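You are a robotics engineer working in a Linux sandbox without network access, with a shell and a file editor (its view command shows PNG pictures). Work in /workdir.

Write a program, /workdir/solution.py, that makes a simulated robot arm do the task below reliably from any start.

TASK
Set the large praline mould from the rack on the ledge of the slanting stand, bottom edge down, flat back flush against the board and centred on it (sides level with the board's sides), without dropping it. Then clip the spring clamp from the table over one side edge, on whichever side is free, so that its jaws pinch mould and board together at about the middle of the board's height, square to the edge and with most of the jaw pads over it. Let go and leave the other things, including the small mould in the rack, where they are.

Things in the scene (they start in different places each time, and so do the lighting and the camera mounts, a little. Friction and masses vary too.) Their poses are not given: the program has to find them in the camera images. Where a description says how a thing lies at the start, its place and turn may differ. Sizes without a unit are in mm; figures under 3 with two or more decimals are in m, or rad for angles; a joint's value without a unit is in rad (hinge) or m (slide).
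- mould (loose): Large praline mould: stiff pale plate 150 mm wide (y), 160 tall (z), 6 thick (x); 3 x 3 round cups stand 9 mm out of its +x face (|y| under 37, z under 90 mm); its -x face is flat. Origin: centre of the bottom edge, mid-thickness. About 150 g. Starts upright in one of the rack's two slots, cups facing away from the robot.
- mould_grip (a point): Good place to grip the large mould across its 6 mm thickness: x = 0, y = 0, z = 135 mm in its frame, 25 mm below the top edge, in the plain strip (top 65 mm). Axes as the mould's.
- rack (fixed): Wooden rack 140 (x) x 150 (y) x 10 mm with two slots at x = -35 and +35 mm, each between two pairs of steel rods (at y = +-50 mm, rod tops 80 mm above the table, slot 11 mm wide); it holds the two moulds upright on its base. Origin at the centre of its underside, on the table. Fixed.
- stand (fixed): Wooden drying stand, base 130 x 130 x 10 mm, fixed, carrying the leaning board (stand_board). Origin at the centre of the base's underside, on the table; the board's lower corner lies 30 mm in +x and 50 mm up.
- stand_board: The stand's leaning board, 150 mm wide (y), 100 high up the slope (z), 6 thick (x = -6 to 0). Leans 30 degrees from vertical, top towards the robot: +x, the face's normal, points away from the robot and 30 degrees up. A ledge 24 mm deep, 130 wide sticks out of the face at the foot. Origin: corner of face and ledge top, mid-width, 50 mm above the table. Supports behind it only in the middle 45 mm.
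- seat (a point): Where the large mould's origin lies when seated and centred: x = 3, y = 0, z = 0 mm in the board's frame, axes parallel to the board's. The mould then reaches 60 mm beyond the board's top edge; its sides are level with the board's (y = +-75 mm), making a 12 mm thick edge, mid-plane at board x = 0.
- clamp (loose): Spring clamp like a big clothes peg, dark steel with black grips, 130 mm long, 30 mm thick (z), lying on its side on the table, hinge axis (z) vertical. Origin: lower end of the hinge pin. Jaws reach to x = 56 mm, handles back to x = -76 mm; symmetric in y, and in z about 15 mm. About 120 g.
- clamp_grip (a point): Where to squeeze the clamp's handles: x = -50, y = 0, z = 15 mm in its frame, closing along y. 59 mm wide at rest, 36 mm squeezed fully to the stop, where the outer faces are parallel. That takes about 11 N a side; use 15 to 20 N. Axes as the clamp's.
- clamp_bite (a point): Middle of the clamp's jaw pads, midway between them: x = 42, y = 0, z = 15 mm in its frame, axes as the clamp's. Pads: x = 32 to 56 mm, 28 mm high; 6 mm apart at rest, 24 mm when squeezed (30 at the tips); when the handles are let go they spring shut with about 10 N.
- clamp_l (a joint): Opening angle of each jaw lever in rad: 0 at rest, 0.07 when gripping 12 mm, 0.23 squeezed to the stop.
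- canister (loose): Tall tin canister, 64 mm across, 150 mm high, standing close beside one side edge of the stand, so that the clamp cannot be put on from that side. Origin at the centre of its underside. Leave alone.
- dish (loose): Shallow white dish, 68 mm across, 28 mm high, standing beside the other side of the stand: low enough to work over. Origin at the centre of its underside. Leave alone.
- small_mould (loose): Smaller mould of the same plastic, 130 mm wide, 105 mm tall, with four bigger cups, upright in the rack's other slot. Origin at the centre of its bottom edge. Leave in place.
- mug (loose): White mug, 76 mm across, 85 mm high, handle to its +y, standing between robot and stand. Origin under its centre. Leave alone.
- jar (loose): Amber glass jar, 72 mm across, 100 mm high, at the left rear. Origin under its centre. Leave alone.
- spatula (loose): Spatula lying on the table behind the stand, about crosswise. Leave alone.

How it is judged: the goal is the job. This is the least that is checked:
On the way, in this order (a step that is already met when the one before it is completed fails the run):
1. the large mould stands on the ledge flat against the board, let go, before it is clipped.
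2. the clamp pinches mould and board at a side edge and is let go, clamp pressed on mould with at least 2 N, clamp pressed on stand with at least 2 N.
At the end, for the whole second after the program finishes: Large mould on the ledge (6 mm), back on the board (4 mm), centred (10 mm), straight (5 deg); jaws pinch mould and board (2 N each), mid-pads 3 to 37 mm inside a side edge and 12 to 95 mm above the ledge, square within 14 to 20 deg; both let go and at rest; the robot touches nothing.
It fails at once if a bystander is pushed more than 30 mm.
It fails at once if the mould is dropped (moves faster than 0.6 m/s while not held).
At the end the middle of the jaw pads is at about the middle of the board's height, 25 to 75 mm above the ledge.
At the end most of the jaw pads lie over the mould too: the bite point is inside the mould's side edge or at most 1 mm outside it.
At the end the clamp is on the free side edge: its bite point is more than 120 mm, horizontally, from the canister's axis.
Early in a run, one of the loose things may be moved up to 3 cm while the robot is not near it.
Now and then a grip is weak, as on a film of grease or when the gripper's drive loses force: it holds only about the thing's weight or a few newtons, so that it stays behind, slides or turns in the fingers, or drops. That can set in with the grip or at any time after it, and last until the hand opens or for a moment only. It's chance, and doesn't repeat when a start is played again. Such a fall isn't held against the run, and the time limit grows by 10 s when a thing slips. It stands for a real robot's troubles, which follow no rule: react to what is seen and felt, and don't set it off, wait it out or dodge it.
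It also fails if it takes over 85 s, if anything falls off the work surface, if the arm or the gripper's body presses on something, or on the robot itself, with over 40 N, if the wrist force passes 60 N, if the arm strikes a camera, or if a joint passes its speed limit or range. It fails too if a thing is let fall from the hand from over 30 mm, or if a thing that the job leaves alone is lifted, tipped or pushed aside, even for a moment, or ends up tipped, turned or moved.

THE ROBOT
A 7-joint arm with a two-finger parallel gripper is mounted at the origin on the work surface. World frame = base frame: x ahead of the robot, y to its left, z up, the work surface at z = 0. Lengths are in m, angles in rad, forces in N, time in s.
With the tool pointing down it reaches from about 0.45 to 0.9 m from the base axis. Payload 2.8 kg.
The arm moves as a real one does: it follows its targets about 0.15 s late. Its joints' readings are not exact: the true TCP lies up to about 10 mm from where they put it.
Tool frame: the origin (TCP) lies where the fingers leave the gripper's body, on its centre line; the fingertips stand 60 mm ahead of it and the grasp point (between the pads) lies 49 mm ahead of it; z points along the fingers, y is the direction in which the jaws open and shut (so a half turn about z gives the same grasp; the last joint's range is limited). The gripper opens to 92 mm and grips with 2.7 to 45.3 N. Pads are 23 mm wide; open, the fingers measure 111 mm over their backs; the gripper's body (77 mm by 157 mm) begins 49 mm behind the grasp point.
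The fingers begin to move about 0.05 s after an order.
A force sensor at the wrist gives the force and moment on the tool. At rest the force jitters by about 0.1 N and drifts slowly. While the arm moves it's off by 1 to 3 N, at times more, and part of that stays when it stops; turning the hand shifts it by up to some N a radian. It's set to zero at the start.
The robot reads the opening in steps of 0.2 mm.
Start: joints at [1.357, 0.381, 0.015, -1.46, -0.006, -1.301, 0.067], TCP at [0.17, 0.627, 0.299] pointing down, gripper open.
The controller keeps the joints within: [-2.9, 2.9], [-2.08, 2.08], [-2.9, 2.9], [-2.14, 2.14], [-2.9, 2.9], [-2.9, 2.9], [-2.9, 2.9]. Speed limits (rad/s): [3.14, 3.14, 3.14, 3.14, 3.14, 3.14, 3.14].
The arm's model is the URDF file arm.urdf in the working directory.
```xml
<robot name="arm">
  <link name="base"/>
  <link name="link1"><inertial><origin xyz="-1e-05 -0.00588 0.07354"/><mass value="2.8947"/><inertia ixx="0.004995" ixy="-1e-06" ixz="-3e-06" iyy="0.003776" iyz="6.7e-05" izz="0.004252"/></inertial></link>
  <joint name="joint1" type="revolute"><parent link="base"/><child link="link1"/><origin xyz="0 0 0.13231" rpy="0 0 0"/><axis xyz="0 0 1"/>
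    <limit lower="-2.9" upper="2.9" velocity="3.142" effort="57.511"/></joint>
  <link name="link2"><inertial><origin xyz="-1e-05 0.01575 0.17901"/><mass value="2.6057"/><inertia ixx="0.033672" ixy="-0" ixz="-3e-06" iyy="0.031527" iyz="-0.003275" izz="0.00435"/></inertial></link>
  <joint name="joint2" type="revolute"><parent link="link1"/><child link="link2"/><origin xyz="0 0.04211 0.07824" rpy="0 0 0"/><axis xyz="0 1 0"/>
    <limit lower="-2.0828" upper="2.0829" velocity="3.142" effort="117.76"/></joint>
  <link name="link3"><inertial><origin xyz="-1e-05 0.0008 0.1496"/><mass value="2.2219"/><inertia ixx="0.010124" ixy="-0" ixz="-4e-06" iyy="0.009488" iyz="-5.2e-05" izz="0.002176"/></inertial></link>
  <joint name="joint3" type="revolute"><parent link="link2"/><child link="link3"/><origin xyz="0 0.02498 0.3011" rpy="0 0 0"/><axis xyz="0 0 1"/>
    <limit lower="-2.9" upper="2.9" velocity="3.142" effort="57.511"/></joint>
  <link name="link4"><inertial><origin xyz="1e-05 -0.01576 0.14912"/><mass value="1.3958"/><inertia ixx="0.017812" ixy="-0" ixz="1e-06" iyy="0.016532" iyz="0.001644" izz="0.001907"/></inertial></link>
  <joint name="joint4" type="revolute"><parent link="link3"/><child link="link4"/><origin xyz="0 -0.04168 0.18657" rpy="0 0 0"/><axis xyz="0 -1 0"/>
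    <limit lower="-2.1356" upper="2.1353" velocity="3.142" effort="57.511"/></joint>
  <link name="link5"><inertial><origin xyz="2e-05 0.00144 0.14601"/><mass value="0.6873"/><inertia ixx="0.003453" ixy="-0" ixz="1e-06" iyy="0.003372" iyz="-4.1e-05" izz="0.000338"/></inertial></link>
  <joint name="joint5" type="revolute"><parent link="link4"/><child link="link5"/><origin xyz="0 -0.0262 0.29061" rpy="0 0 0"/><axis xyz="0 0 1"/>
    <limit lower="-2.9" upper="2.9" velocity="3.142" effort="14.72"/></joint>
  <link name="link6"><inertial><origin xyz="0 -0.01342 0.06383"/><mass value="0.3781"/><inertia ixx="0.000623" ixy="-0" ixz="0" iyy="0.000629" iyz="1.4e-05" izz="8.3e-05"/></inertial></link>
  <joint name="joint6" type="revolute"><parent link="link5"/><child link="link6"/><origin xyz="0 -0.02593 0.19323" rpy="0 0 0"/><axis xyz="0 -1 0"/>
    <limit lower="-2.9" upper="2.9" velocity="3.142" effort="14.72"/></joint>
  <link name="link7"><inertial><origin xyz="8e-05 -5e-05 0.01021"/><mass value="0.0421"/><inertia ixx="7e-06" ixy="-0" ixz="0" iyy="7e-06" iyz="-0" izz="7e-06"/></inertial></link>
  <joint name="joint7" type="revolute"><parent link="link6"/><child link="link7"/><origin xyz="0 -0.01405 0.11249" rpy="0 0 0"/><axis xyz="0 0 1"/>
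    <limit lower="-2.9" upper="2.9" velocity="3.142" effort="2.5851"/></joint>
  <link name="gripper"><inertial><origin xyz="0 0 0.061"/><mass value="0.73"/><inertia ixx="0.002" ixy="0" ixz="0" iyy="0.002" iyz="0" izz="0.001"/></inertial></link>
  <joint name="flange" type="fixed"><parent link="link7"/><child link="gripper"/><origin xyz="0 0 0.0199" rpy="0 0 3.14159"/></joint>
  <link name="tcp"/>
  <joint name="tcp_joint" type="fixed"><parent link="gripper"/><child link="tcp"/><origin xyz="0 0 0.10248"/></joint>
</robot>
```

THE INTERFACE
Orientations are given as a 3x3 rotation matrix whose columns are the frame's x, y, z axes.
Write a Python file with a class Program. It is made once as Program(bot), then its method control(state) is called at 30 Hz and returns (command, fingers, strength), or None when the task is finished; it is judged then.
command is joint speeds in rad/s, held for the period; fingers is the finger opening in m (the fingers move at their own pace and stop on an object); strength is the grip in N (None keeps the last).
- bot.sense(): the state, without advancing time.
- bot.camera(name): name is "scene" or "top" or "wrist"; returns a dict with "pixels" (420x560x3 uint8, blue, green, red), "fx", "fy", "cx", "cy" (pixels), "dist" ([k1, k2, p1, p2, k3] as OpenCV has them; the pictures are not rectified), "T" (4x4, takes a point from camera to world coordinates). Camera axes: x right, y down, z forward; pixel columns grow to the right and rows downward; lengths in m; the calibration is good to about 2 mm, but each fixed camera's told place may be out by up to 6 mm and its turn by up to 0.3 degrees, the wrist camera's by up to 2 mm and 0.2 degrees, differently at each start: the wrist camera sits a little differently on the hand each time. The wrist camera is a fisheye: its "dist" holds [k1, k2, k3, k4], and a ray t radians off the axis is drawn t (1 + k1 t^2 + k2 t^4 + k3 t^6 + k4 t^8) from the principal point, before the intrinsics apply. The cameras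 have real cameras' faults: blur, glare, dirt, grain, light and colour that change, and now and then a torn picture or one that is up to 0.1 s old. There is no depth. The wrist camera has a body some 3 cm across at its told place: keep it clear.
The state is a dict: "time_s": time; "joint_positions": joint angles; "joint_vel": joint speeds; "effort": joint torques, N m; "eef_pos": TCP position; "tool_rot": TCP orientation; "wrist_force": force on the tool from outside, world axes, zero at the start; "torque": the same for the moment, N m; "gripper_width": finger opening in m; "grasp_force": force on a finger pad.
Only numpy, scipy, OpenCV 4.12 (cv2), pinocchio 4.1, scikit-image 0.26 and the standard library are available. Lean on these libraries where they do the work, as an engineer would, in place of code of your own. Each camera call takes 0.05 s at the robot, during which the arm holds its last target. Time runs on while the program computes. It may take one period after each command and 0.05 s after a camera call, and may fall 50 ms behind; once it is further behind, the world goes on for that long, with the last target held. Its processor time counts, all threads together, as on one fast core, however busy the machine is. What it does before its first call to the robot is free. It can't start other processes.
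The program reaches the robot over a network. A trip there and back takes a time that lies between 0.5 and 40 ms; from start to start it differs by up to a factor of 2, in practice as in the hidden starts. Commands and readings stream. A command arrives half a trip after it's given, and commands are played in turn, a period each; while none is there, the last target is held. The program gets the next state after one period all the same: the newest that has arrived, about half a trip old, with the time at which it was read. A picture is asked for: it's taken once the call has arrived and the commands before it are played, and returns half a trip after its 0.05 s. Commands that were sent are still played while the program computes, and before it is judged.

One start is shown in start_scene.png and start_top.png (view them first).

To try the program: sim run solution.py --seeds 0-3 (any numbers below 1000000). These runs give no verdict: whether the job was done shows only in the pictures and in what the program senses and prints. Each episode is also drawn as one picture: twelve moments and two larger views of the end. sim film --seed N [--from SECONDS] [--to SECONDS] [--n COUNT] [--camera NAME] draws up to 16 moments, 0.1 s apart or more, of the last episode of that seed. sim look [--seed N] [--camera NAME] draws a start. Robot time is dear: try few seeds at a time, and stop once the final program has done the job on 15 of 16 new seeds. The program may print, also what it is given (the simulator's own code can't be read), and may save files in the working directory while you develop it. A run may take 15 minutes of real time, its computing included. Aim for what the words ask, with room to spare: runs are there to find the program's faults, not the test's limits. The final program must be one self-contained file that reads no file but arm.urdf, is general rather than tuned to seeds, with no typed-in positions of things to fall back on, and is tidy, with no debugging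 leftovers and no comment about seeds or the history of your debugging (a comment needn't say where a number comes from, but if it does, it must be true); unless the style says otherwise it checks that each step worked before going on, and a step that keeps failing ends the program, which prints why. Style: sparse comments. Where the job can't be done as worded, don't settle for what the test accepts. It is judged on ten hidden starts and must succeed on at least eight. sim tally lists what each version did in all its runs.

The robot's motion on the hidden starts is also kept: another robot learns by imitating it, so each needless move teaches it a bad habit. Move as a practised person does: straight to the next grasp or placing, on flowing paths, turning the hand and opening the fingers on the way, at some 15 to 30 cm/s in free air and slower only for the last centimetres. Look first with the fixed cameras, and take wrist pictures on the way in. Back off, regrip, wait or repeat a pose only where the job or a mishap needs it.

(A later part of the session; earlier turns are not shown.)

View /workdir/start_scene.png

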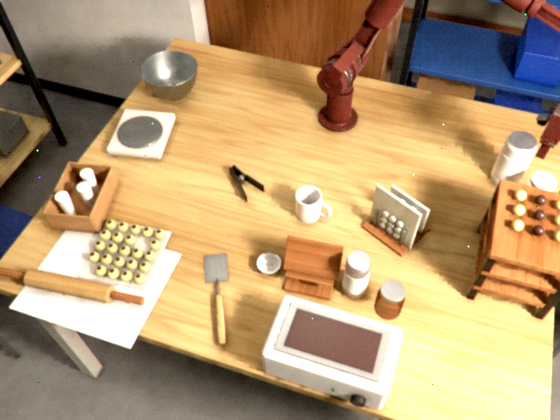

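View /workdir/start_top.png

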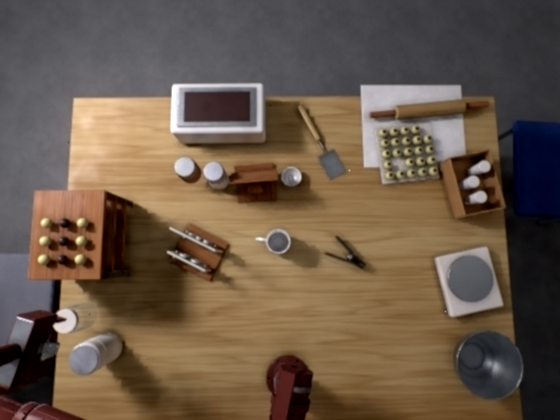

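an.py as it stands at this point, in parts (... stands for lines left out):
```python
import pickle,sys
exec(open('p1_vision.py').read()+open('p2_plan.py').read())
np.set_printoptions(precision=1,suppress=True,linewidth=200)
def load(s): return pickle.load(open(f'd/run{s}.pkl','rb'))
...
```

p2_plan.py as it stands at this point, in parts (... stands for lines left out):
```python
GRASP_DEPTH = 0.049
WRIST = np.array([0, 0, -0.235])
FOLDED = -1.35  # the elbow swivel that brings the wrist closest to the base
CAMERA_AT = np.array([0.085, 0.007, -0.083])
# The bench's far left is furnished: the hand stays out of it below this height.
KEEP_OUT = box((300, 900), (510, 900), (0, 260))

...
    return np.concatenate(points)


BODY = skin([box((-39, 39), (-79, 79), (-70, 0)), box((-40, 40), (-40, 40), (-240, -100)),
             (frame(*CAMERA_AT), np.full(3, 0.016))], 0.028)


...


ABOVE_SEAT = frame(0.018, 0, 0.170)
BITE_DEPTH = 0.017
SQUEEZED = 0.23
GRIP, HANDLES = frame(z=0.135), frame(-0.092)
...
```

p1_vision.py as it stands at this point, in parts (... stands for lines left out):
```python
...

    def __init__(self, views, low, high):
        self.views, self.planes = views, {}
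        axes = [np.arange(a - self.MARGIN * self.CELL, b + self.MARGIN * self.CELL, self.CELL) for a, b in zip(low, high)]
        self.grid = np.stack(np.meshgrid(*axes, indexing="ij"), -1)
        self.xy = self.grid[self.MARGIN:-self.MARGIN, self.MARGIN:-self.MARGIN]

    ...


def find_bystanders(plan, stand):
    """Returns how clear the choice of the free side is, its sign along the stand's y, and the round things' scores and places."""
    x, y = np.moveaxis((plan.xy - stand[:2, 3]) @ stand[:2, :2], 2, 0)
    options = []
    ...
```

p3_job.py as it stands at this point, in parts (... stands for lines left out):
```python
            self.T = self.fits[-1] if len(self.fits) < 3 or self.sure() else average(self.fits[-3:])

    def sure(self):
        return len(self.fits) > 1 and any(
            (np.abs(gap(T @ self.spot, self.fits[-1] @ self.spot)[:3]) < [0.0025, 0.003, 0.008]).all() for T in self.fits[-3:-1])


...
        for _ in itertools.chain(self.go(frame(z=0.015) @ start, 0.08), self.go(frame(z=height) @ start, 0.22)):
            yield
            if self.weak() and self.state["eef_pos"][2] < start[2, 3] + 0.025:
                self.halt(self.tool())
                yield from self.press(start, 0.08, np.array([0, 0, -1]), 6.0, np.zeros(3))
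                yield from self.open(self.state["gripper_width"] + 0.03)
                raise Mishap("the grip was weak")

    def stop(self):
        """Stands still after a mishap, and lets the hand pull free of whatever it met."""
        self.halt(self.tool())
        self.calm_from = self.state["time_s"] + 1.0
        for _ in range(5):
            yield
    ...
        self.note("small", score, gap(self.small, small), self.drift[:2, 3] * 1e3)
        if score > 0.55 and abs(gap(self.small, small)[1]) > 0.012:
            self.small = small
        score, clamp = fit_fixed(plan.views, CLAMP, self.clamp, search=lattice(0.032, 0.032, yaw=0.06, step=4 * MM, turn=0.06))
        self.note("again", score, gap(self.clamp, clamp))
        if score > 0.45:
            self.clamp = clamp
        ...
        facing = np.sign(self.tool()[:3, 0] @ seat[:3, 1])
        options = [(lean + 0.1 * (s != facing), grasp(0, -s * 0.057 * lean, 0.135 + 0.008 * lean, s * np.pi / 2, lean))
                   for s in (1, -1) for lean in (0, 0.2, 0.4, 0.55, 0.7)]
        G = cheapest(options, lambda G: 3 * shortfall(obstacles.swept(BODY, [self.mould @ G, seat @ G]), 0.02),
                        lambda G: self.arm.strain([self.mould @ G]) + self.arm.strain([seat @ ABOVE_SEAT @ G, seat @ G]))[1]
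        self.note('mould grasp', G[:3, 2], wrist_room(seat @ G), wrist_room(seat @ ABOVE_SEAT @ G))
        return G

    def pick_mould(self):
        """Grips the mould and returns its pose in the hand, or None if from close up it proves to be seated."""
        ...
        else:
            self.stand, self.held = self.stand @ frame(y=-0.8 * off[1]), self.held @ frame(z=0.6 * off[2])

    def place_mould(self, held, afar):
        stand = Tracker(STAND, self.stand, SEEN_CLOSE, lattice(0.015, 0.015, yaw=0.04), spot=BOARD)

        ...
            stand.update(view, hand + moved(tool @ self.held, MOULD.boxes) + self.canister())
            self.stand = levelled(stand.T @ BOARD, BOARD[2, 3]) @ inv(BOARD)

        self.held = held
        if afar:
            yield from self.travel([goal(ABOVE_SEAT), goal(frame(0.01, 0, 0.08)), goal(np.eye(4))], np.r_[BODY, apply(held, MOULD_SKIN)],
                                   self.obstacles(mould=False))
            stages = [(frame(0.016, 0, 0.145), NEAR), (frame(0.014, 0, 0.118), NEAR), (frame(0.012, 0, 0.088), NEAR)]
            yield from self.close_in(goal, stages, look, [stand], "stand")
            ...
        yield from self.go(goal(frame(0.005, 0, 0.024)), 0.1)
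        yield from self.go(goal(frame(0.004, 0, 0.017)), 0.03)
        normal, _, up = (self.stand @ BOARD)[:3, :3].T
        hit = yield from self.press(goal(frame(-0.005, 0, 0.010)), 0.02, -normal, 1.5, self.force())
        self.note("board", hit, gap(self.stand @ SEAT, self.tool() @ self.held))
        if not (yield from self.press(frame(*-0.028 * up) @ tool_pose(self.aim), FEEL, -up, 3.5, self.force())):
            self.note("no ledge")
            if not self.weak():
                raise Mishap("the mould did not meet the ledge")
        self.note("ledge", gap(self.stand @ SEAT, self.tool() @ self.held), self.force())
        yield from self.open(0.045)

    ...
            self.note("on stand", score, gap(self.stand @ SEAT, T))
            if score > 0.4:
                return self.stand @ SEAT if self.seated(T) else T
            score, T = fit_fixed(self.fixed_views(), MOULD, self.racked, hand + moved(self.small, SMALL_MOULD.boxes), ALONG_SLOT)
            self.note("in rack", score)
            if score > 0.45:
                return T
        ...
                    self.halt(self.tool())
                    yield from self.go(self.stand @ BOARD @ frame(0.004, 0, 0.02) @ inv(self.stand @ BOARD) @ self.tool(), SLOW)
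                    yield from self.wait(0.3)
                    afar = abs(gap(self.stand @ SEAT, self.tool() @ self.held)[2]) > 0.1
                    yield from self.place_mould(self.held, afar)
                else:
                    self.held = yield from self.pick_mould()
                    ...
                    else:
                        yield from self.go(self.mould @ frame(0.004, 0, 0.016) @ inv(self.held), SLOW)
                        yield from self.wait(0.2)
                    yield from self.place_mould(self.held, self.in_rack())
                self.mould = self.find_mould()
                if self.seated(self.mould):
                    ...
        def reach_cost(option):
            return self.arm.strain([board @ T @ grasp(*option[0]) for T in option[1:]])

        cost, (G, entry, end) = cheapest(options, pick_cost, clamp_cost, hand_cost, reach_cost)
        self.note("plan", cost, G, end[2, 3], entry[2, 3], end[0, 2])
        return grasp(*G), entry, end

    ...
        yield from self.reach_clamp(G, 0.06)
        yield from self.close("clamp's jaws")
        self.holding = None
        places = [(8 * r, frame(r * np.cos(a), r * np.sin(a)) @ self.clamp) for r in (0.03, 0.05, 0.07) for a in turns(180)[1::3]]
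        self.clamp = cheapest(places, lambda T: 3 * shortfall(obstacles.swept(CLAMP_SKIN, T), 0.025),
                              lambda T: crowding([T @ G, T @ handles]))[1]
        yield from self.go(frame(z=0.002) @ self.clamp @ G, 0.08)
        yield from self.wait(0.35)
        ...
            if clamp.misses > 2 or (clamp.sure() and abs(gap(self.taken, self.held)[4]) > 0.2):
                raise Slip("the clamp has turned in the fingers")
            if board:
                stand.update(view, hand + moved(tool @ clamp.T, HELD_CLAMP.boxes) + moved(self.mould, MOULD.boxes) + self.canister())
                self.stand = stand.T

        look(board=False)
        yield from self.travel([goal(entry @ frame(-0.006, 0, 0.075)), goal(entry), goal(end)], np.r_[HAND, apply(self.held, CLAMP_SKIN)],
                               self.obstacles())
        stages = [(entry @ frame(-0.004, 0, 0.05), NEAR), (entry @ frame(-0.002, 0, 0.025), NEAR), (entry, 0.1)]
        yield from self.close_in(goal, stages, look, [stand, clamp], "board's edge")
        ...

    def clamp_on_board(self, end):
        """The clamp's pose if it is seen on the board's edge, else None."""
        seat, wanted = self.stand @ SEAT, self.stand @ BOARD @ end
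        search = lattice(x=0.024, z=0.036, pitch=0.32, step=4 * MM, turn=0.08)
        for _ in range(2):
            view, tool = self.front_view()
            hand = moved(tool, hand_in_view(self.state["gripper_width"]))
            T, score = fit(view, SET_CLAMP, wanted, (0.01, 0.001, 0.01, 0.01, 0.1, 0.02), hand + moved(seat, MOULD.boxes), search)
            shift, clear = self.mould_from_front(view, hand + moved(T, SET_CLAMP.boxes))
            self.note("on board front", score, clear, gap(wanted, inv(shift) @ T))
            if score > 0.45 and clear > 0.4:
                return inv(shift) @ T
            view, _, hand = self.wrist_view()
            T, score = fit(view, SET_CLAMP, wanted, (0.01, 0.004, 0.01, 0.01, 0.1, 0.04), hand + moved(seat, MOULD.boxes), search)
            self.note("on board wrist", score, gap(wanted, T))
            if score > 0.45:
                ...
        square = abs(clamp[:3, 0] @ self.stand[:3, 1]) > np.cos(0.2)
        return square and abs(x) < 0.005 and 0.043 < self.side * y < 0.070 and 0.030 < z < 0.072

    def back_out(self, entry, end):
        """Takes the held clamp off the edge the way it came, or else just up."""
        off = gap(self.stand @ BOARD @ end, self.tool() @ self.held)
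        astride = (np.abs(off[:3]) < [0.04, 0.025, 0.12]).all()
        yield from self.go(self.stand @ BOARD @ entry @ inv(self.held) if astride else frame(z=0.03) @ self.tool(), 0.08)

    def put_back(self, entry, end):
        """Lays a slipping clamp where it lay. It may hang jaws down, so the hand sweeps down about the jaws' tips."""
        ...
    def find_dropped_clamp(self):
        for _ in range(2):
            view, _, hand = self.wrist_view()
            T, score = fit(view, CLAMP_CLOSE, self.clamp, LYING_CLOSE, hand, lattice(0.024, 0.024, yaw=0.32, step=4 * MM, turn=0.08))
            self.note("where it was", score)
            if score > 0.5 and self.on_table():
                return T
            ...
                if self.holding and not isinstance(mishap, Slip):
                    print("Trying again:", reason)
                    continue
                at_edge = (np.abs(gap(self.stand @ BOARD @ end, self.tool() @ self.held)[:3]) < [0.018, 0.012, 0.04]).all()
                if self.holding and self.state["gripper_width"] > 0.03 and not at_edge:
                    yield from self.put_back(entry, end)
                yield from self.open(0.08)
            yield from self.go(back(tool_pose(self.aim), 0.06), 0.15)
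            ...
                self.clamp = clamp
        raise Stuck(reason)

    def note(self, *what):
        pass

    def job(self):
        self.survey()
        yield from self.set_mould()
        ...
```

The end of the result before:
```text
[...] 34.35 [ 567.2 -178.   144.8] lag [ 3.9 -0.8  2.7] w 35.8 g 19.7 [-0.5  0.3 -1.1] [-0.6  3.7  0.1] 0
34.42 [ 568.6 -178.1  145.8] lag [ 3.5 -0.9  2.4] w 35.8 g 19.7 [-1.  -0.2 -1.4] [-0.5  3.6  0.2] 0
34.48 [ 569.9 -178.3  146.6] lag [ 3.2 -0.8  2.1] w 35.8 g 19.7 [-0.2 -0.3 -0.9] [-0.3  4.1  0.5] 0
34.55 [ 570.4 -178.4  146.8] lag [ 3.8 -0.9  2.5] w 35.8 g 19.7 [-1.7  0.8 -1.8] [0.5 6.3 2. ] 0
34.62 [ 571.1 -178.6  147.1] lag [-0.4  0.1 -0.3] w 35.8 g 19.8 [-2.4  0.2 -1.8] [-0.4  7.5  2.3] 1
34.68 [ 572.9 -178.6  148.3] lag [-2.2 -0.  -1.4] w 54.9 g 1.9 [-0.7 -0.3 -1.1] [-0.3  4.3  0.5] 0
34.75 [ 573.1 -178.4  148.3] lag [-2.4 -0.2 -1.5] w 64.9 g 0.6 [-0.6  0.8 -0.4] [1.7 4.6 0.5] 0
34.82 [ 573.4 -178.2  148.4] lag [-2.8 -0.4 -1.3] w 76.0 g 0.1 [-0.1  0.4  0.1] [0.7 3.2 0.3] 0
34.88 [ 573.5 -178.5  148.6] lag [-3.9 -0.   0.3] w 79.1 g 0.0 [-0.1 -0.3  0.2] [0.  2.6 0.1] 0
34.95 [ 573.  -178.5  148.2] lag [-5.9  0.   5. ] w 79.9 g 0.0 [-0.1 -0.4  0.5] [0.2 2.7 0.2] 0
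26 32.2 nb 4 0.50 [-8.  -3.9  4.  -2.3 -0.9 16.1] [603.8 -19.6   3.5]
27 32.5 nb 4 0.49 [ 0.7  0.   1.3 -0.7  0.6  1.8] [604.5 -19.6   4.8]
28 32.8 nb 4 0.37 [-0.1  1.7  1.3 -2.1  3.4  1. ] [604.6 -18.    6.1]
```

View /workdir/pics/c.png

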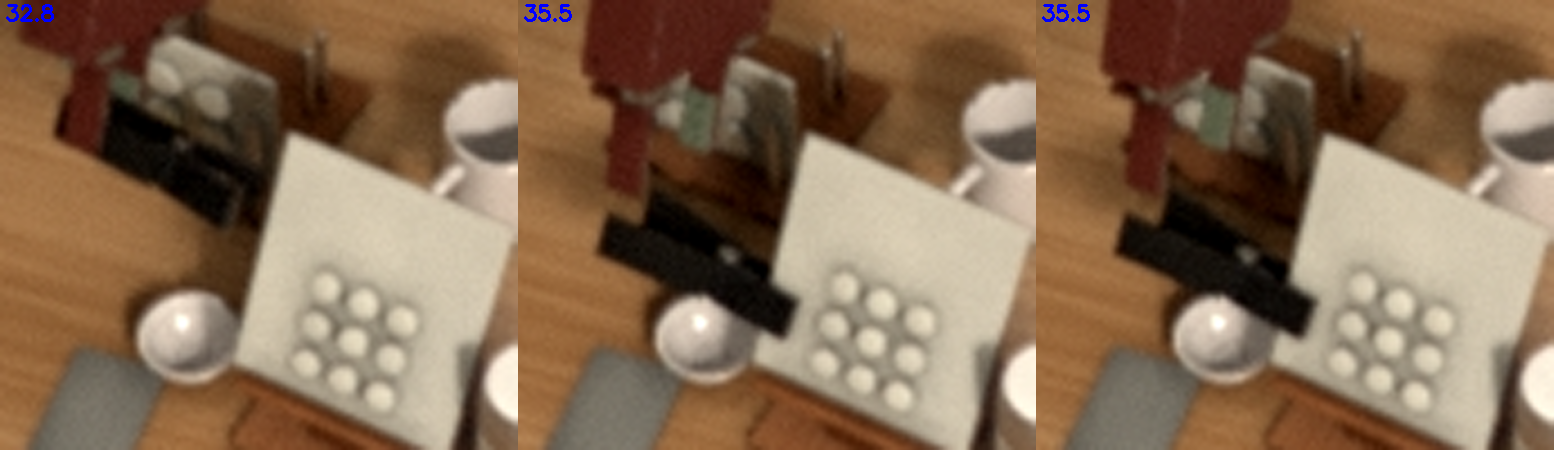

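```bash
cd /workdir; export OMP_NUM_THREADS=1; python3 - <<'E'
def edit(fn,pairs):
    s=open(fn).read()
    for a,b in pairs:
        assert s.count(a)==1,(a,s.count(a))
        s=s.replace(a,b)
    open(fn,'w').write(s)
edit('p2_plan.py',[('BITE_DEPTH = 0.017','BITE_DEPTH = 0.018'),
('''BODY = skin([box((-39, 39), (-79, 79), (-70, 0)), box((-40, 40), (-40, 40), (-240, -100)),
             (frame(*CAMERA_AT), np.full(3, 0.016))], 0.028)''','''# The gripper's body, the wrist and the wrist camera.
BODY = skin([box((-39, 39), (-79, 79), (-70, 0)), box((-40, 40), (-40, 40), (-240, -100)),
             box((69, 101), (-9, 23), (-99, -67))], 0.028)'''),
('CAMERA_AT = np.array([0.085, 0.007, -0.083])\n',''),
("# The bench's far left is furnished: the hand stays out of it below this height.","# Workcell limit: the hand stays out of the bench's far left, which is furnished."),
])
edit('p1_vision.py',[
('''        axes = [np.arange(a - self.MARGIN * self.CELL, b + self.MARGIN * self.CELL, self.CELL) for a, b in zip(low, high)]
''','''        border = self.MARGIN * self.CELL
        axes = [np.arange(a - border, b + border, self.CELL) for a, b in zip(low, high)]
'''),
('''"""Returns how clear the choice of the free side is, its sign along the stand's y, and the round things' scores and places."""''',
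'''"""Returns how clear the free side is, its sign along the stand's y, and the round things' scores and places."""''')])
edit('p3_job.py',[
('''        return len(self.fits) > 1 and any(
            (np.abs(gap(T @ self.spot, self.fits[-1] @ self.spot)[:3]) < [0.0025, 0.003, 0.008]).all() for T in self.fits[-3:-1])''',
'''        gaps = [gap(T @ self.spot, self.fits[-1] @ self.spot) for T in self.fits[-3:-1]]
        return any((np.abs(off[:3]) < [0.0025, 0.003, 0.008]).all() for off in gaps)'''),
('''        G = cheapest(options, lambda G: 3 * shortfall(obstacles.swept(BODY, [self.mould @ G, seat @ G]), 0.02),
                        lambda G: self.arm.strain([self.mould @ G]) + self.arm.strain([seat @ ABOVE_SEAT @ G, seat @ G]))[1]
        self.note('mould grasp', G[:3, 2], wrist_room(seat @ G), wrist_room(seat @ ABOVE_SEAT @ G))
        return G
''','''
        def hand_cost(G):
            return 3 * shortfall(obstacles.swept(BODY, [self.mould @ G, seat @ G]), 0.02)

        def reach_cost(G):
            return self.arm.strain([self.mould @ G]) + self.arm.strain([seat @ ABOVE_SEAT @ G, seat @ G])

        return cheapest(options, hand_cost, reach_cost)[1]
'''),
('''        hit = yield from self.press(goal(frame(-0.005, 0, 0.010)), 0.02, -normal, 1.5, self.force())
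        self.note("board", hit, ''','''        yield from self.press(goal(frame(-0.005, 0, 0.010)), 0.02, -normal, 1.5, self.force())
        self.note("board", '''),
('''        if not (yield from self.press(frame(*-0.028 * up) @ tool_pose(self.aim), FEEL, -up, 3.5, self.force())):
            self.note("no ledge")
            if not self.weak():
                raise Mishap("the mould did not meet the ledge")
''','''        landed = yield from self.press(frame(*-0.028 * up) @ tool_pose(self.aim), FEEL, -up, 3.5, self.force())
        if not landed and not self.weak():
            raise Mishap("the mould did not meet the ledge")
'''),
('''        cost, (G, entry, end) = cheapest(options, pick_cost, clamp_cost, hand_cost, reach_cost)
        self.note("plan", cost, ''','''        G, entry, end = cheapest(options, pick_cost, clamp_cost, hand_cost, reach_cost)[1]
        self.note("plan", 0, '''),
('''        score, clamp = fit_fixed(plan.views, CLAMP, self.clamp, search=lattice(0.032, 0.032, yaw=0.06, step=4 * MM, turn=0.06))
''','''        search = lattice(0.032, 0.032, yaw=0.06, step=4 * MM, turn=0.06)
        score, clamp = fit_fixed(plan.views, CLAMP, self.clamp, search=search)
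'''),
('''            yield from self.travel([goal(ABOVE_SEAT), goal(frame(0.01, 0, 0.08)), goal(np.eye(4))], np.r_[BODY, apply(held, MOULD_SKIN)],
                                   self.obstacles(mould=False))''','''            yield from self.travel([goal(ABOVE_SEAT), goal(frame(0.01, 0, 0.08)), goal(np.eye(4))],
                                   np.r_[BODY, apply(self.held, MOULD_SKIN)], self.obstacles(mould=False))'''),
('def place_mould(self, held, afar)','def place_mould(self, afar)'),
('        self.held = held\n',''),
('''                    self.halt(self.tool())
                    yield from self.go(self.stand @ BOARD @ frame(0.004, 0, 0.02) @ inv(self.stand @ BOARD) @ self.tool(), SLOW)
''','''                    yield from self.go(frame(*(self.stand @ BOARD)[:3, :3] @ [0.004, 0, 0.02]) @ self.tool(), SLOW)
'''),
('''                    afar = abs(gap(self.stand @ SEAT, self.tool() @ self.held)[2]) > 0.1
                    yield from self.place_mould(self.held, afar)''','''                    off = gap(self.stand @ SEAT, self.tool() @ self.held)
                    yield from self.place_mould(afar=norm(off[:3]) > 0.1)'''),
('self.place_mould(self.held, self.in_rack())','self.place_mould(afar=self.in_rack())'),
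('''        yield from self.travel([goal(entry @ frame(-0.006, 0, 0.075)), goal(entry), goal(end)], np.r_[HAND, apply(self.held, CLAMP_SKIN)],
                               self.obstacles())''','''        yield from self.travel([goal(entry @ frame(-0.006, 0, 0.075)), goal(entry), goal(end)],
                               np.r_[HAND, apply(self.held, CLAMP_SKIN)], self.obstacles())'''),
('''                stand.update(view, hand + moved(tool @ clamp.T, HELD_CLAMP.boxes) + moved(self.mould, MOULD.boxes) + self.canister())
''','''                carried = moved(tool @ clamp.T, HELD_CLAMP.boxes)
                stand.update(view, hand + carried + moved(self.mould, MOULD.boxes) + self.canister())
'''),
('''            score, T = fit_fixed(self.fixed_views(), MOULD, self.racked, hand + moved(self.small, SMALL_MOULD.boxes), ALONG_SLOT)
''','''            blockers = hand + moved(self.small, SMALL_MOULD.boxes)
            score, T = fit_fixed(self.fixed_views(), MOULD, self.racked, blockers, ALONG_SLOT)
'''),
('''        places = [(8 * r, frame(r * np.cos(a), r * np.sin(a)) @ self.clamp) for r in (0.03, 0.05, 0.07) for a in turns(180)[1::3]]
''','''        places = [(8 * r, frame(r * np.cos(a), r * np.sin(a)) @ self.clamp)
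                  for r in (0.03, 0.05, 0.07) for a in turns(180)[1::3]]
'''),
('''            T, score = fit(view, CLAMP_CLOSE, self.clamp, LYING_CLOSE, hand, lattice(0.024, 0.024, yaw=0.32, step=4 * MM, turn=0.08))
''','''            search = lattice(0.024, 0.024, yaw=0.32, step=4 * MM, turn=0.08)
            T, score = fit(view, CLAMP_CLOSE, self.clamp, LYING_CLOSE, hand, search)
'''),
('''        seat, wanted = self.stand @ SEAT, self.stand @ BOARD @ end
''','''        mould, wanted = moved(self.stand @ SEAT, MOULD.boxes), self.stand @ BOARD @ end
'''),
('0.1, 0.02), hand + moved(seat, MOULD.boxes), search)','0.1, 0.02), hand + mould, search)'),
('0.1, 0.04), hand + moved(seat, MOULD.boxes), search)','0.1, 0.04), hand + mould, search)'),
('''                at_edge = (np.abs(gap(self.stand @ BOARD @ end, self.tool() @ self.held)[:3]) < [0.018, 0.012, 0.04]).all()
                if self.holding and self.state["gripper_width"] > 0.03 and not at_edge:
''','''                if self.holding and self.state["gripper_width"] > 0.03 and not self.near(end, [0.018, 0.012, 0.04]):
'''),
('''        off = gap(self.stand @ BOARD @ end, self.tool() @ self.held)
        astride = (np.abs(off[:3]) < [0.04, 0.025, 0.12]).all()
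        yield from self.go(self.stand @ BOARD @ entry @ inv(self.held) if astride else frame(z=0.03) @ self.tool(), 0.08)
''','''        if self.near(end, [0.04, 0.025, 0.12]):
            yield from self.go(self.stand @ BOARD @ entry @ inv(self.held), 0.08)
        else:
            yield from self.go(frame(z=0.03) @ self.tool(), 0.08)
'''),
('''    def back_out(''','''    def near(self, end, within):
        return (np.abs(gap(self.stand @ BOARD @ end, self.tool() @ self.held)[:3]) < within).all()

    def back_out('''),
])
E
cat > build.py <<'E'
import re
s=''.join(open(f).read() for f in('p1_vision.py','p2_plan.py','p3_job.py'))
s=s.replace('    def note(self, *what):\n        pass\n\n','')
s=re.sub(r'^ *self\.note\(.*\n','',s,flags=re.M)
s=re.sub(r'\n\n+# -----',r'\n\n\n# -----',s)
open('solution.py','w').write(s)
E
python3 build.py; python3 -m pyflakes solution.py 2>&1 | head; python3 -c "import solution"; awk 'length>125{print FILENAME":"NR": "length}' solution.py; wc -l solution.py; for n in $(grep -oE '^(def |class )?[A-Za-z_]+' solution.py | awk '{print $NF}' | sort -u) $(grep -oE '    def [a-z_]+' solution.py | awk '{print $2}'); do c=$(grep -cw $n solution.py); [ $c -lt 2 ] && echo unused $n; done; python3 mock.py 2>&1 | grep -c Done;  sed -n '/^class Program/,$p' solution.py | sed -n '/# ---- the mould/,$p'
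```

```text
solution.py:907: 126
solution.py:1051: 129
solution.py:1156: 126
1308 solution.py
unused Program
unused cv
42
    # ---- the mould

    def seated(self, mould, slack=0.008):
        off = np.abs(gap(self.stand @ SEAT, mould))
        return off[1] < slack and off[2] < 0.012 and off[3] < 0.06

    def in_rack(self):
        return self.mould[2, 2] > 0.97

    def mould_grasp(self):
        seat, obstacles = self.stand @ SEAT, self.obstacles(mould=False)
        facing = np.sign(self.tool()[:3, 0] @ seat[:3, 1])
        options = [(lean + 0.1 * (s != facing), grasp(0, -s * 0.057 * lean, 0.135 + 0.008 * lean, s * np.pi / 2, lean))
                   for s in (1, -1) for lean in (0, 0.2, 0.4, 0.55, 0.7)]

        def hand_cost(G):
            return 3 * shortfall(obstacles.swept(BODY, [self.mould @ G, seat @ G]), 0.02)

        def reach_cost(G):
            return self.arm.strain([self.mould @ G]) + self.arm.strain([seat @ ABOVE_SEAT @ G, seat @ G])

        return cheapest(options, hand_cost, reach_cost)[1]

    def pick_mould(self):
        """Grips the mould and returns its pose in the hand, or None if from close up it proves to be seated."""
        G = inv(GRIP) @ self.mould_grasp()
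        mould = Tracker(HELD_MOULD, self.mould @ GRIP, (0.01, 0.01, 0.006, 0.006, 0.02, 0.1), lattice(0.015, 0.036, yaw=0.04))

        def goal(height):
            return mould.T @ frame(z=height) @ G

        def look():
            view, _, hand = self.wrist_view()
            mould.update(view, hand + moved(self.small, SMALL_MOULD.boxes))

        self.fingers = 0.05
        stages = [(0.1, NEAR), (0.072, NEAR), (0.048, NEAR)]
        if not self.over(goal(0)):
            yield from self.travel([goal(0.13), goal(0)], HAND, self.obstacles())
        else:
            stages = [(0.07, NEAR), (0.06, SLOW), (0.048, SLOW)]
        yield from self.close_in(goal, stages, look, [mould], "mould")
        self.mould = mould.T @ inv(GRIP)
        if self.seated(self.mould, 0.004):
            return None
        self.fingers = 0.035
        yield from self.settle_on(goal(0))
        yield from self.close("mould")
        # The pads square the plate up between them.
        _, y, z = gap(self.tool() @ inv(G), levelled(self.mould, (slot(1) if self.in_rack() else SEAT)[2, 3]) @ GRIP)[:3]
        return inv(G) @ frame(0, y, z) @ inv(GRIP)

    def over(self, T):
        """Whether the hand is already lined up above a grasp."""
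        off = np.abs(gap(T, self.tool()))
        return (off < [0.05, 0.03, 0.16, 0.3, 0.3, 0.3]).all()

    def mould_in_hand(self):
        """The nudge from where the held mould should be to where the scene camera sees it; zero if it is not seen."""
        view, tool = self.front_view()
        expected = tool @ self.held @ GRIP
        T, score = fit(view, HELD_MOULD, expected, (0, 0.01, 0.01, 0.1, 0, 0), moved(tool, hand_in_view(0.006)),
                       lattice(y=0.008, z=0.04, roll=0.3, step=4 * MM, turn=0.05))
        return gap(expected @ inv(GRIP), T @ inv(GRIP)) * (score > 0.5)

    def line_up_mould(self):
        """The scene camera is the better judge of sideways, and shows if the mould has moved in the fingers."""
        def slipped(off):
            return (np.abs(off[1:4]) > [0.012, 0.012, 0.07]).any()

        off = self.mould_in_hand()
        if slipped(off):
            yield from self.wait(0.4)
            off = self.mould_in_hand()
        if slipped(off):
            self.held = self.held @ nudge(off)
        else:
            self.stand, self.held = self.stand @ frame(y=-0.8 * off[1]), self.held @ frame(z=0.6 * off[2])

    def place_mould(self, afar):
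        stand = Tracker(STAND, self.stand, SEEN_CLOSE, lattice(0.015, 0.015, yaw=0.04), spot=BOARD)

        def goal(offset):
            return self.stand @ SEAT @ offset @ inv(self.held)

        def look():
            view, tool, hand = self.wrist_view()
            stand.update(view, hand + moved(tool @ self.held, MOULD.boxes) + self.canister())
            self.stand = levelled(stand.T @ BOARD, BOARD[2, 3]) @ inv(BOARD)

        if afar:
            yield from self.travel([goal(ABOVE_SEAT), goal(frame(0.01, 0, 0.08)), goal(np.eye(4))],
                                   np.r_[BODY, apply(self.held, MOULD_SKIN)], self.obstacles(mould=False))
            stages = [(frame(0.016, 0, 0.145), NEAR), (frame(0.014, 0, 0.118), NEAR), (frame(0.012, 0, 0.088), NEAR)]
            yield from self.close_in(goal, stages, look, [stand], "stand")
            yield from self.go(goal(frame(0.009, 0, 0.055)), NEAR)
        yield from self.line_up_mould()
        yield from self.go(goal(frame(0.005, 0, 0.024)), 0.1)
        yield from self.go(goal(frame(0.004, 0, 0.017)), 0.03)
        normal, _, up = (self.stand @ BOARD)[:3, :3].T
        yield from self.press(goal(frame(-0.005, 0, 0.010)), 0.02, -normal, 1.5, self.force())
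        landed = yield from self.press(frame(*-0.028 * up) @ tool_pose(self.aim), FEEL, -up, 3.5, self.force())
        if not landed and not self.weak():
            raise Mishap("the mould did not meet the ledge")
        yield from self.open(0.045)

    def find_mould(self):
        """Looks for the mould on the stand and in the rack, after it has left the hand."""
        for _ in range(3):
            view, tool = self.front_view()
            hand = moved(tool, hand_in_view(self.state["gripper_width"]))
            T, score = fit(view, MOULD, self.stand @ SEAT, (0, 0.01, 0.005, 0.05, 0, 0), hand + self.canister(),
                           lattice(y=0.045, z=0.006))
            if score > 0.4:
                return self.stand @ SEAT if self.seated(T) else T
            blockers = hand + moved(self.small, SMALL_MOULD.boxes)
            score, T = fit_fixed(self.fixed_views(), MOULD, self.racked, blockers, ALONG_SLOT)
            if score > 0.45:
                return T
        raise Stuck("the mould has fallen where it cannot be gripped")

    def set_mould(self):
        self.racked = self.mould
        for _ in range(TRIES):
            try:
                if self.holding:
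                    yield from self.go(frame(*(self.stand @ BOARD)[:3, :3] @ [0.004, 0, 0.02]) @ self.tool(), SLOW)
                    yield from self.wait(0.3)
                    off = gap(self.stand @ SEAT, self.tool() @ self.held)
                    yield from self.place_mould(afar=norm(off[:3]) > 0.1)
                else:
                    self.held = yield from self.pick_mould()
                    if self.held is None:
                        return
                    if self.in_rack():
                        yield from self.lift(0.145)
                    else:
                        yield from self.go(self.mould @ frame(0.004, 0, 0.016) @ inv(self.held), SLOW)
                        yield from self.wait(0.2)
                    yield from self.place_mould(afar=self.in_rack())
                self.mould = self.find_mould()
                if self.seated(self.mould):
                    return
                reason = "the mould is not centred on the board"
            except Mishap as mishap:
                reason = str(mishap)
                yield from self.stop()
                if not (self.holding and self.gripped()):
                    yield from self.open(0.05)
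                    yield from self.wait(0.3)
                    self.mould = self.find_mould()
                    if self.seated(self.mould):
                        return
            print("Trying again:", reason)
        raise Stuck(reason)

    # ---- the clamp

    def clamp_plan(self):
        """Chooses the grasp, and the poses (board frame) where the clamp starts onto the edge and where it ends."""
        obstacles = self.obstacles()
        others = Obstacles([KEEP_OUT] + moved(self.small, SMALL_MOULD.boxes), self.places())
        board = self.stand @ BOARD
        options = []
        for (a, height, tip), (b, out, up), (c, cant) in itertools.product(
                ((0, 0.052, 0), (0.2, 0.064, 0), (0.7, 0.064, 0.11)),
                ((0, 0.044, 0.03), (0.05, 0.044, 0.075), (0.2, 0, 0.135)), ((0, 0), (0.3, 0.06), (0.6, 0.12))):
            end = frame(0, self.side * (0.075 - BITE_DEPTH), height, -self.side * cant, tip, -self.side * np.pi / 2)
            way = frame(0, self.side * out, up) @ end, end
            for lean, (d, x), (e, z) in itertools.product(
                    (0.0, 0.1, 0.2, 0.35, 0.5, 0.65), ((0, -0.092), (0.15, -0.082), (0.15, -0.102)), ((0, 0.001), (0.1, 0.006))):
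                options.append((0.5 * abs(lean - 0.2) + a + b + c + d + e, ((x, 0, z + 0.006 * lean, 0, lean), *way)))
        known = {}

        def pick_cost(option):
            if option[0] not in known:
                T = self.clamp @ grasp(*option[0])
                known[option[0]] = 2 * shortfall(obstacles.swept(HAND, [T, back(T, 0.03)]), 0.018) + self.arm.strain([T])
            return known[option[0]]

        def hand_cost(option):
            return 2 * shortfall(obstacles.swept(HAND, [board @ T @ grasp(*option[0]) for T in option[1:]]), 0.018)

        def clamp_cost(option):
            return 2 * shortfall(others.swept(CLAMP_SKIN, [board @ T for T in (*option[1:], average(option[1:]))]), 0.018)

        def reach_cost(option):
            return self.arm.strain([board @ T @ grasp(*option[0]) for T in option[1:]])

        G, entry, end = cheapest(options, pick_cost, clamp_cost, hand_cost, reach_cost)[1]
        return grasp(*G), entry, end

    def on_table(self):
        return self.clamp[2, 3] < 0.05

    def reach_clamp(self, G, opening):
        shape, spread = (CLAMP_CLOSE, LYING_CLOSE) if self.on_table() else (SET_CLAMP, SEEN_CLOSE)
        clamp = Tracker(shape, self.clamp, spread, lattice(0.024, 0.024, yaw=0.08))

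        def goal(height):
            return clamp.T @ frame(z=height) @ G

        def look():
            view, _, hand = self.wrist_view()
            if self.on_table():
                clamp.T = levelled(clamp.T, LYING[2, 3])
            clamp.update(view, hand + moved(self.mould, MOULD.boxes))
            if len(clamp.fits) > 1:
                clamp.search = lattice(0.012, 0.012, yaw=0.04)

        self.fingers = opening
        stages = [(0.11, NEAR), (0.08, NEAR), (0.05, NEAR)]
        if not self.over(goal(0)):
            yield from self.travel([goal(0.14), goal(0)], HAND, self.obstacles())
        else:
            stages = [(0.07, NEAR), (0.06, SLOW), (0.05, SLOW)]
        yield from self.close_in(goal, stages, look, [clamp], "clamp")
        self.clamp = clamp.T
        yield from self.settle_on(goal(0))

    def hemmed_in(self, G):
        return self.on_table() and self.obstacles().swept(HAND, [self.clamp @ G, back(self.clamp @ G, 0.03)]) < 0.004

    def draw_out(self):
        """Drags the clamp by its jaws to where the hand has room at its handles."""
        obstacles, handles = self.obstacles(), grasp(-0.092, 0, 0.002, 0, 0.2)

        def crowding(poses):
            return 3 * shortfall(obstacles.swept(HAND, poses), 0.025) + sum(self.arm.strain([T]) for T in poses)

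        grips = [(0.1 * abs(lean), grasp(x, 0, 0.004, 0, lean)) for x in (-0.015, 0) for lean in (0, -0.3, 0.3)]
        G = cheapest(grips, lambda G: crowding([self.clamp @ G]))[1]
        if self.hemmed_in(G):
            raise Stuck("there is no room for the hand at the clamp")
        yield from self.reach_clamp(G, 0.06)
        yield from self.close("clamp's jaws")
        self.holding = None
        places = [(8 * r, frame(r * np.cos(a), r * np.sin(a)) @ self.clamp)
                  for r in (0.03, 0.05, 0.07) for a in turns(180)[1::3]]
        self.clamp = cheapest(places, lambda T: 3 * shortfall(obstacles.swept(CLAMP_SKIN, T), 0.025),
                              lambda T: crowding([T @ G, T @ handles]))[1]
        yield from self.go(frame(z=0.002) @ self.clamp @ G, 0.08)
        yield from self.wait(0.35)
        yield from self.open(0.06)
        yield from self.go(back(tool_pose(self.aim), 0.06), 0.2)

    def pick_clamp(self, G):
        """Squeezes the clamp, on the table or on the board, and returns its pose in the hand."""
        yield from self.reach_clamp(G, 0.086)
        yield from self.close("clamp")
        # Squeezing centres the clamp between the pads and rolls it a little forward.
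        x, _, z = gap(self.tool() @ inv(G), self.clamp)[:3]
        return inv(G) @ frame(x + 0.005, 0, z)

    def mould_from_front(self, view, blockers):
        """The seated mould's shift from the seat in a scene picture, and its score."""
        seat = self.stand @ SEAT
        T, score = fit(view, MOULD, seat, (0, 0.01, 0.005, 0, 0, 0), blockers + self.canister(), lattice(y=0.021, z=0.006))
        return T @ inv(seat), score

    def line_up_clamp(self):
        """Corrects the depth and height of the bite from one scene picture of both the clamp and the mould."""
        view, tool = self.front_view()
        hand, expected = moved(tool, hand_in_view(self.state["gripper_width"])), tool @ self.held @ HANDLES
        shift, clear = self.mould_from_front(view, hand + moved(expected, HELD_CLAMP.boxes))
        T, score = fit(view, HELD_CLAMP, expected, (0.01, 0.001, 0.01, 0, 0.03, 0), hand + moved(self.mould, MOULD.boxes),
                       lattice(x=0.024, z=0.021))
        if clear < 0.4 and not self.seated(self.find_mould(), 0.013):
            raise Stuck("the mould has shifted on the stand")
        if score > 0.45 and clear > 0.4:
            axes = (self.stand @ BOARD)[:3, :3]
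            off = (inv(shift) @ T - expected)[:3, 3] @ axes
            self.stand = frame(*axes @ (off * [0, -0.85, -0.6])) @ self.stand

    def clip(self, entry, end):
        stand = Tracker(STAND, self.stand, (0.01, 0.01, 0.005, 0.006, 0.006, 0.015), lattice(0.012, 0.012), 0.35, BOARD @ end)
        # The clamp can only slide and turn between the pads, so it is tracked about the gripped point.
        clamp = Tracker(HELD_CLAMP, self.held @ HANDLES, (0.004, 0.002, 0.0015, 0.005, 0.04, 0.01),
                        lattice(x=0.006, y=0.003, z=0.003, pitch=0.48, turn=0.06), 0.35)

        def goal(offset):
            return self.stand @ BOARD @ offset @ inv(self.held)

        def look(board=True):
            view, tool, hand = self.wrist_view()
            clamp.update(view, hand, tool)
            self.held = clamp.T @ inv(HANDLES)
            if clamp.misses > 2 or (clamp.sure() and abs(gap(self.taken, self.held)[4]) > 0.2):
                raise Slip("the clamp has turned in the fingers")
            if board:
                carried = moved(tool @ clamp.T, HELD_CLAMP.boxes)
                stand.update(view, hand + carried + moved(self.mould, MOULD.boxes) + self.canister())
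                self.stand = stand.T

        look(board=False)
        yield from self.travel([goal(entry @ frame(-0.006, 0, 0.075)), goal(entry), goal(end)],
                               np.r_[HAND, apply(self.held, CLAMP_SKIN)], self.obstacles())
        stages = [(entry @ frame(-0.004, 0, 0.05), NEAR), (entry @ frame(-0.002, 0, 0.025), NEAR), (entry, 0.1)]
        yield from self.close_in(goal, stages, look, [stand, clamp], "board's edge")
        self.line_up_clamp()
        yield from self.go(goal(average([entry, end])), 0.08)
        yield from self.go(goal(end), SLOW)
        # With a jaw resting against the board, and the spring free to snap shut, the clamp cannot sag as it is let go.
        normal = (self.stand @ BOARD)[:3, 0]
        if not (yield from self.press(goal(frame(0.014) @ end), 0.018, normal, 2.0, self.force())):
            raise Mishap("the jaw did not meet the board")
        yield from self.open(0.08, 4.0)

    def clamp_on_board(self, end):
        """The clamp's pose if it is seen on the board's edge, else None."""
        mould, wanted = moved(self.stand @ SEAT, MOULD.boxes), self.stand @ BOARD @ end
        search = lattice(x=0.024, z=0.036, pitch=0.32, step=4 * MM, turn=0.08)
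        for _ in range(2):
            view, tool = self.front_view()
            hand = moved(tool, hand_in_view(self.state["gripper_width"]))
            T, score = fit(view, SET_CLAMP, wanted, (0.01, 0.001, 0.01, 0.01, 0.1, 0.02), hand + mould, search)
            shift, clear = self.mould_from_front(view, hand + moved(T, SET_CLAMP.boxes))
            if score > 0.45 and clear > 0.4:
                return inv(shift) @ T
            view, _, hand = self.wrist_view()
            T, score = fit(view, SET_CLAMP, wanted, (0.01, 0.004, 0.01, 0.01, 0.1, 0.04), hand + mould, search)
            if score > 0.45:
                return T

    def clipped(self, clamp):
        x, y, z = (inv(self.stand @ BOARD) @ clamp)[:3, 3]
        square = abs(clamp[:3, 0] @ self.stand[:3, 1]) > np.cos(0.2)
        return square and abs(x) < 0.005 and 0.043 < self.side * y < 0.070 and 0.030 < z < 0.072

    def near(self, end, within):
        return (np.abs(gap(self.stand @ BOARD @ end, self.tool() @ self.held)[:3]) < within).all()

    def back_out(self, entry, end):
        """Takes the held clamp off the edge the way it came, or else just up."""
        if self.near(end, [0.04, 0.025, 0.12]):
            yield from self.go(self.stand @ BOARD @ entry @ inv(self.held), 0.08)
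        else:
            yield from self.go(frame(z=0.03) @ self.tool(), 0.08)

    def put_back(self, entry, end):
        """Lays a slipping clamp where it lay. It may hang jaws down, so the hand sweeps down about the jaws' tips."""
        self.holding = None
        rest, tip, down = self.lay @ inv(self.taken), self.lay @ frame(0.014, 0, -0.015), np.array([0, 0, -1])
        pads = apply(inv(tip) @ rest, np.array([0, 0, GRASP_DEPTH]))

        def swung(angle, extra):
            return frame(*tip[:3, :3] @ (apply(frame(pitch=angle), pads - [extra, 0, 0]) - pads)) @ rest

        if not self.over(rest) or self.state["eef_pos"][2] > rest[2, 3] + 0.08:
            hanging = inv(rest) @ self.lay @ HANDLES @ frame(pitch=np.pi / 2) @ inv(HANDLES)
            yield from self.back_out(entry, end)
            yield from self.travel([swung(np.pi / 2, 0.025), rest],
                                   np.r_[HAND, apply(self.held, CLAMP_SKIN), apply(hanging, CLAMP_SKIN)], self.obstacles())
            yield from self.wait(0.4)
            yield from self.press(swung(np.pi / 2, -0.006), 0.025, down, 1.5, self.force())
            extra = tool_pose(self.aim)[2, 3] - swung(np.pi / 2, 0)[2, 3]
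            self.strength = 12.0
            for angle in np.linspace(1.35, 0.15, 7):
                yield from self.go(swung(angle, extra), 0.08)
        yield from self.press(frame(z=-0.002) @ rest, 0.05, down, 7.0, self.force())

    def find_dropped_clamp(self):
        for _ in range(2):
            view, _, hand = self.wrist_view()
            search = lattice(0.024, 0.024, yaw=0.32, step=4 * MM, turn=0.08)
            T, score = fit(view, CLAMP_CLOSE, self.clamp, LYING_CLOSE, hand, search)
            if score > 0.5 and self.on_table():
                return T
            score, T = find_clamp(Plan(self.fixed_views(), *TABLE))
            if score > 0.43:
                return T
            x, y, _ = self.state["eef_pos"]
            aside = frame(yaw=-np.sign(y) * 0.5) @ frame(x, y, 0.36, yaw=self.aim[5]) @ DOWN
            yield from self.travel([aside, aside], HAND, self.obstacles())
            yield from self.wait(0.4)
        raise Stuck("the clamp has fallen where it cannot be gripped")

    def set_clamp(self):
        self.look_again()
        G, entry, end = self.clamp_plan()
        yield from self.go(back(tool_pose(self.aim), 0.07), 0.2)
        for _ in range(TRIES):
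            try:
                if self.holding:
                    yield from self.back_out(entry, end)
                else:
                    if self.hemmed_in(G):
                        yield from self.draw_out()
                        G, entry, end = self.clamp_plan()
                    if self.hemmed_in(G):
                        raise Stuck("there is no room for the hand at the clamp's handles")
                    self.held = self.taken = yield from self.pick_clamp(G)
                    if self.on_table():
                        self.lay = self.clamp
                        yield from self.lift(0.07)
                    else:
                        yield from self.back_out(entry, end)
                yield from self.clip(entry, end)
                reason = "the clamp does not sit well on the edge"
            except Mishap as mishap:
                reason = str(mishap)
                yield from self.stop()
                if self.holding and not isinstance(mishap, Slip):
                    print("Trying again:", reason)
                    continue
                if self.holding and self.state["gripper_width"] > 0.03 and not self.near(end, [0.018, 0.012, 0.04]):
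                    yield from self.put_back(entry, end)
                yield from self.open(0.08)
            yield from self.go(back(tool_pose(self.aim), 0.06), 0.15)
            yield from self.wait(0.4)
            clamp = self.clamp_on_board(end) if self.over(self.stand @ BOARD @ end @ G) else None
            if clamp is not None and self.clipped(clamp):
                return
            print("Trying again:", reason)
            if clamp is None:
                self.clamp = yield from self.find_dropped_clamp()
                G, entry, end = self.clamp_plan()
            else:
                self.clamp = clamp
        raise Stuck(reason)

    def job(self):
        self.survey()
        yield from self.set_mould()
        yield from self.set_clamp()
        if not self.seated(self.find_mould(), 0.013):
            raise Stuck("the mould shifted as it was clipped")
        print("Done: the mould is clipped to the board.")
```

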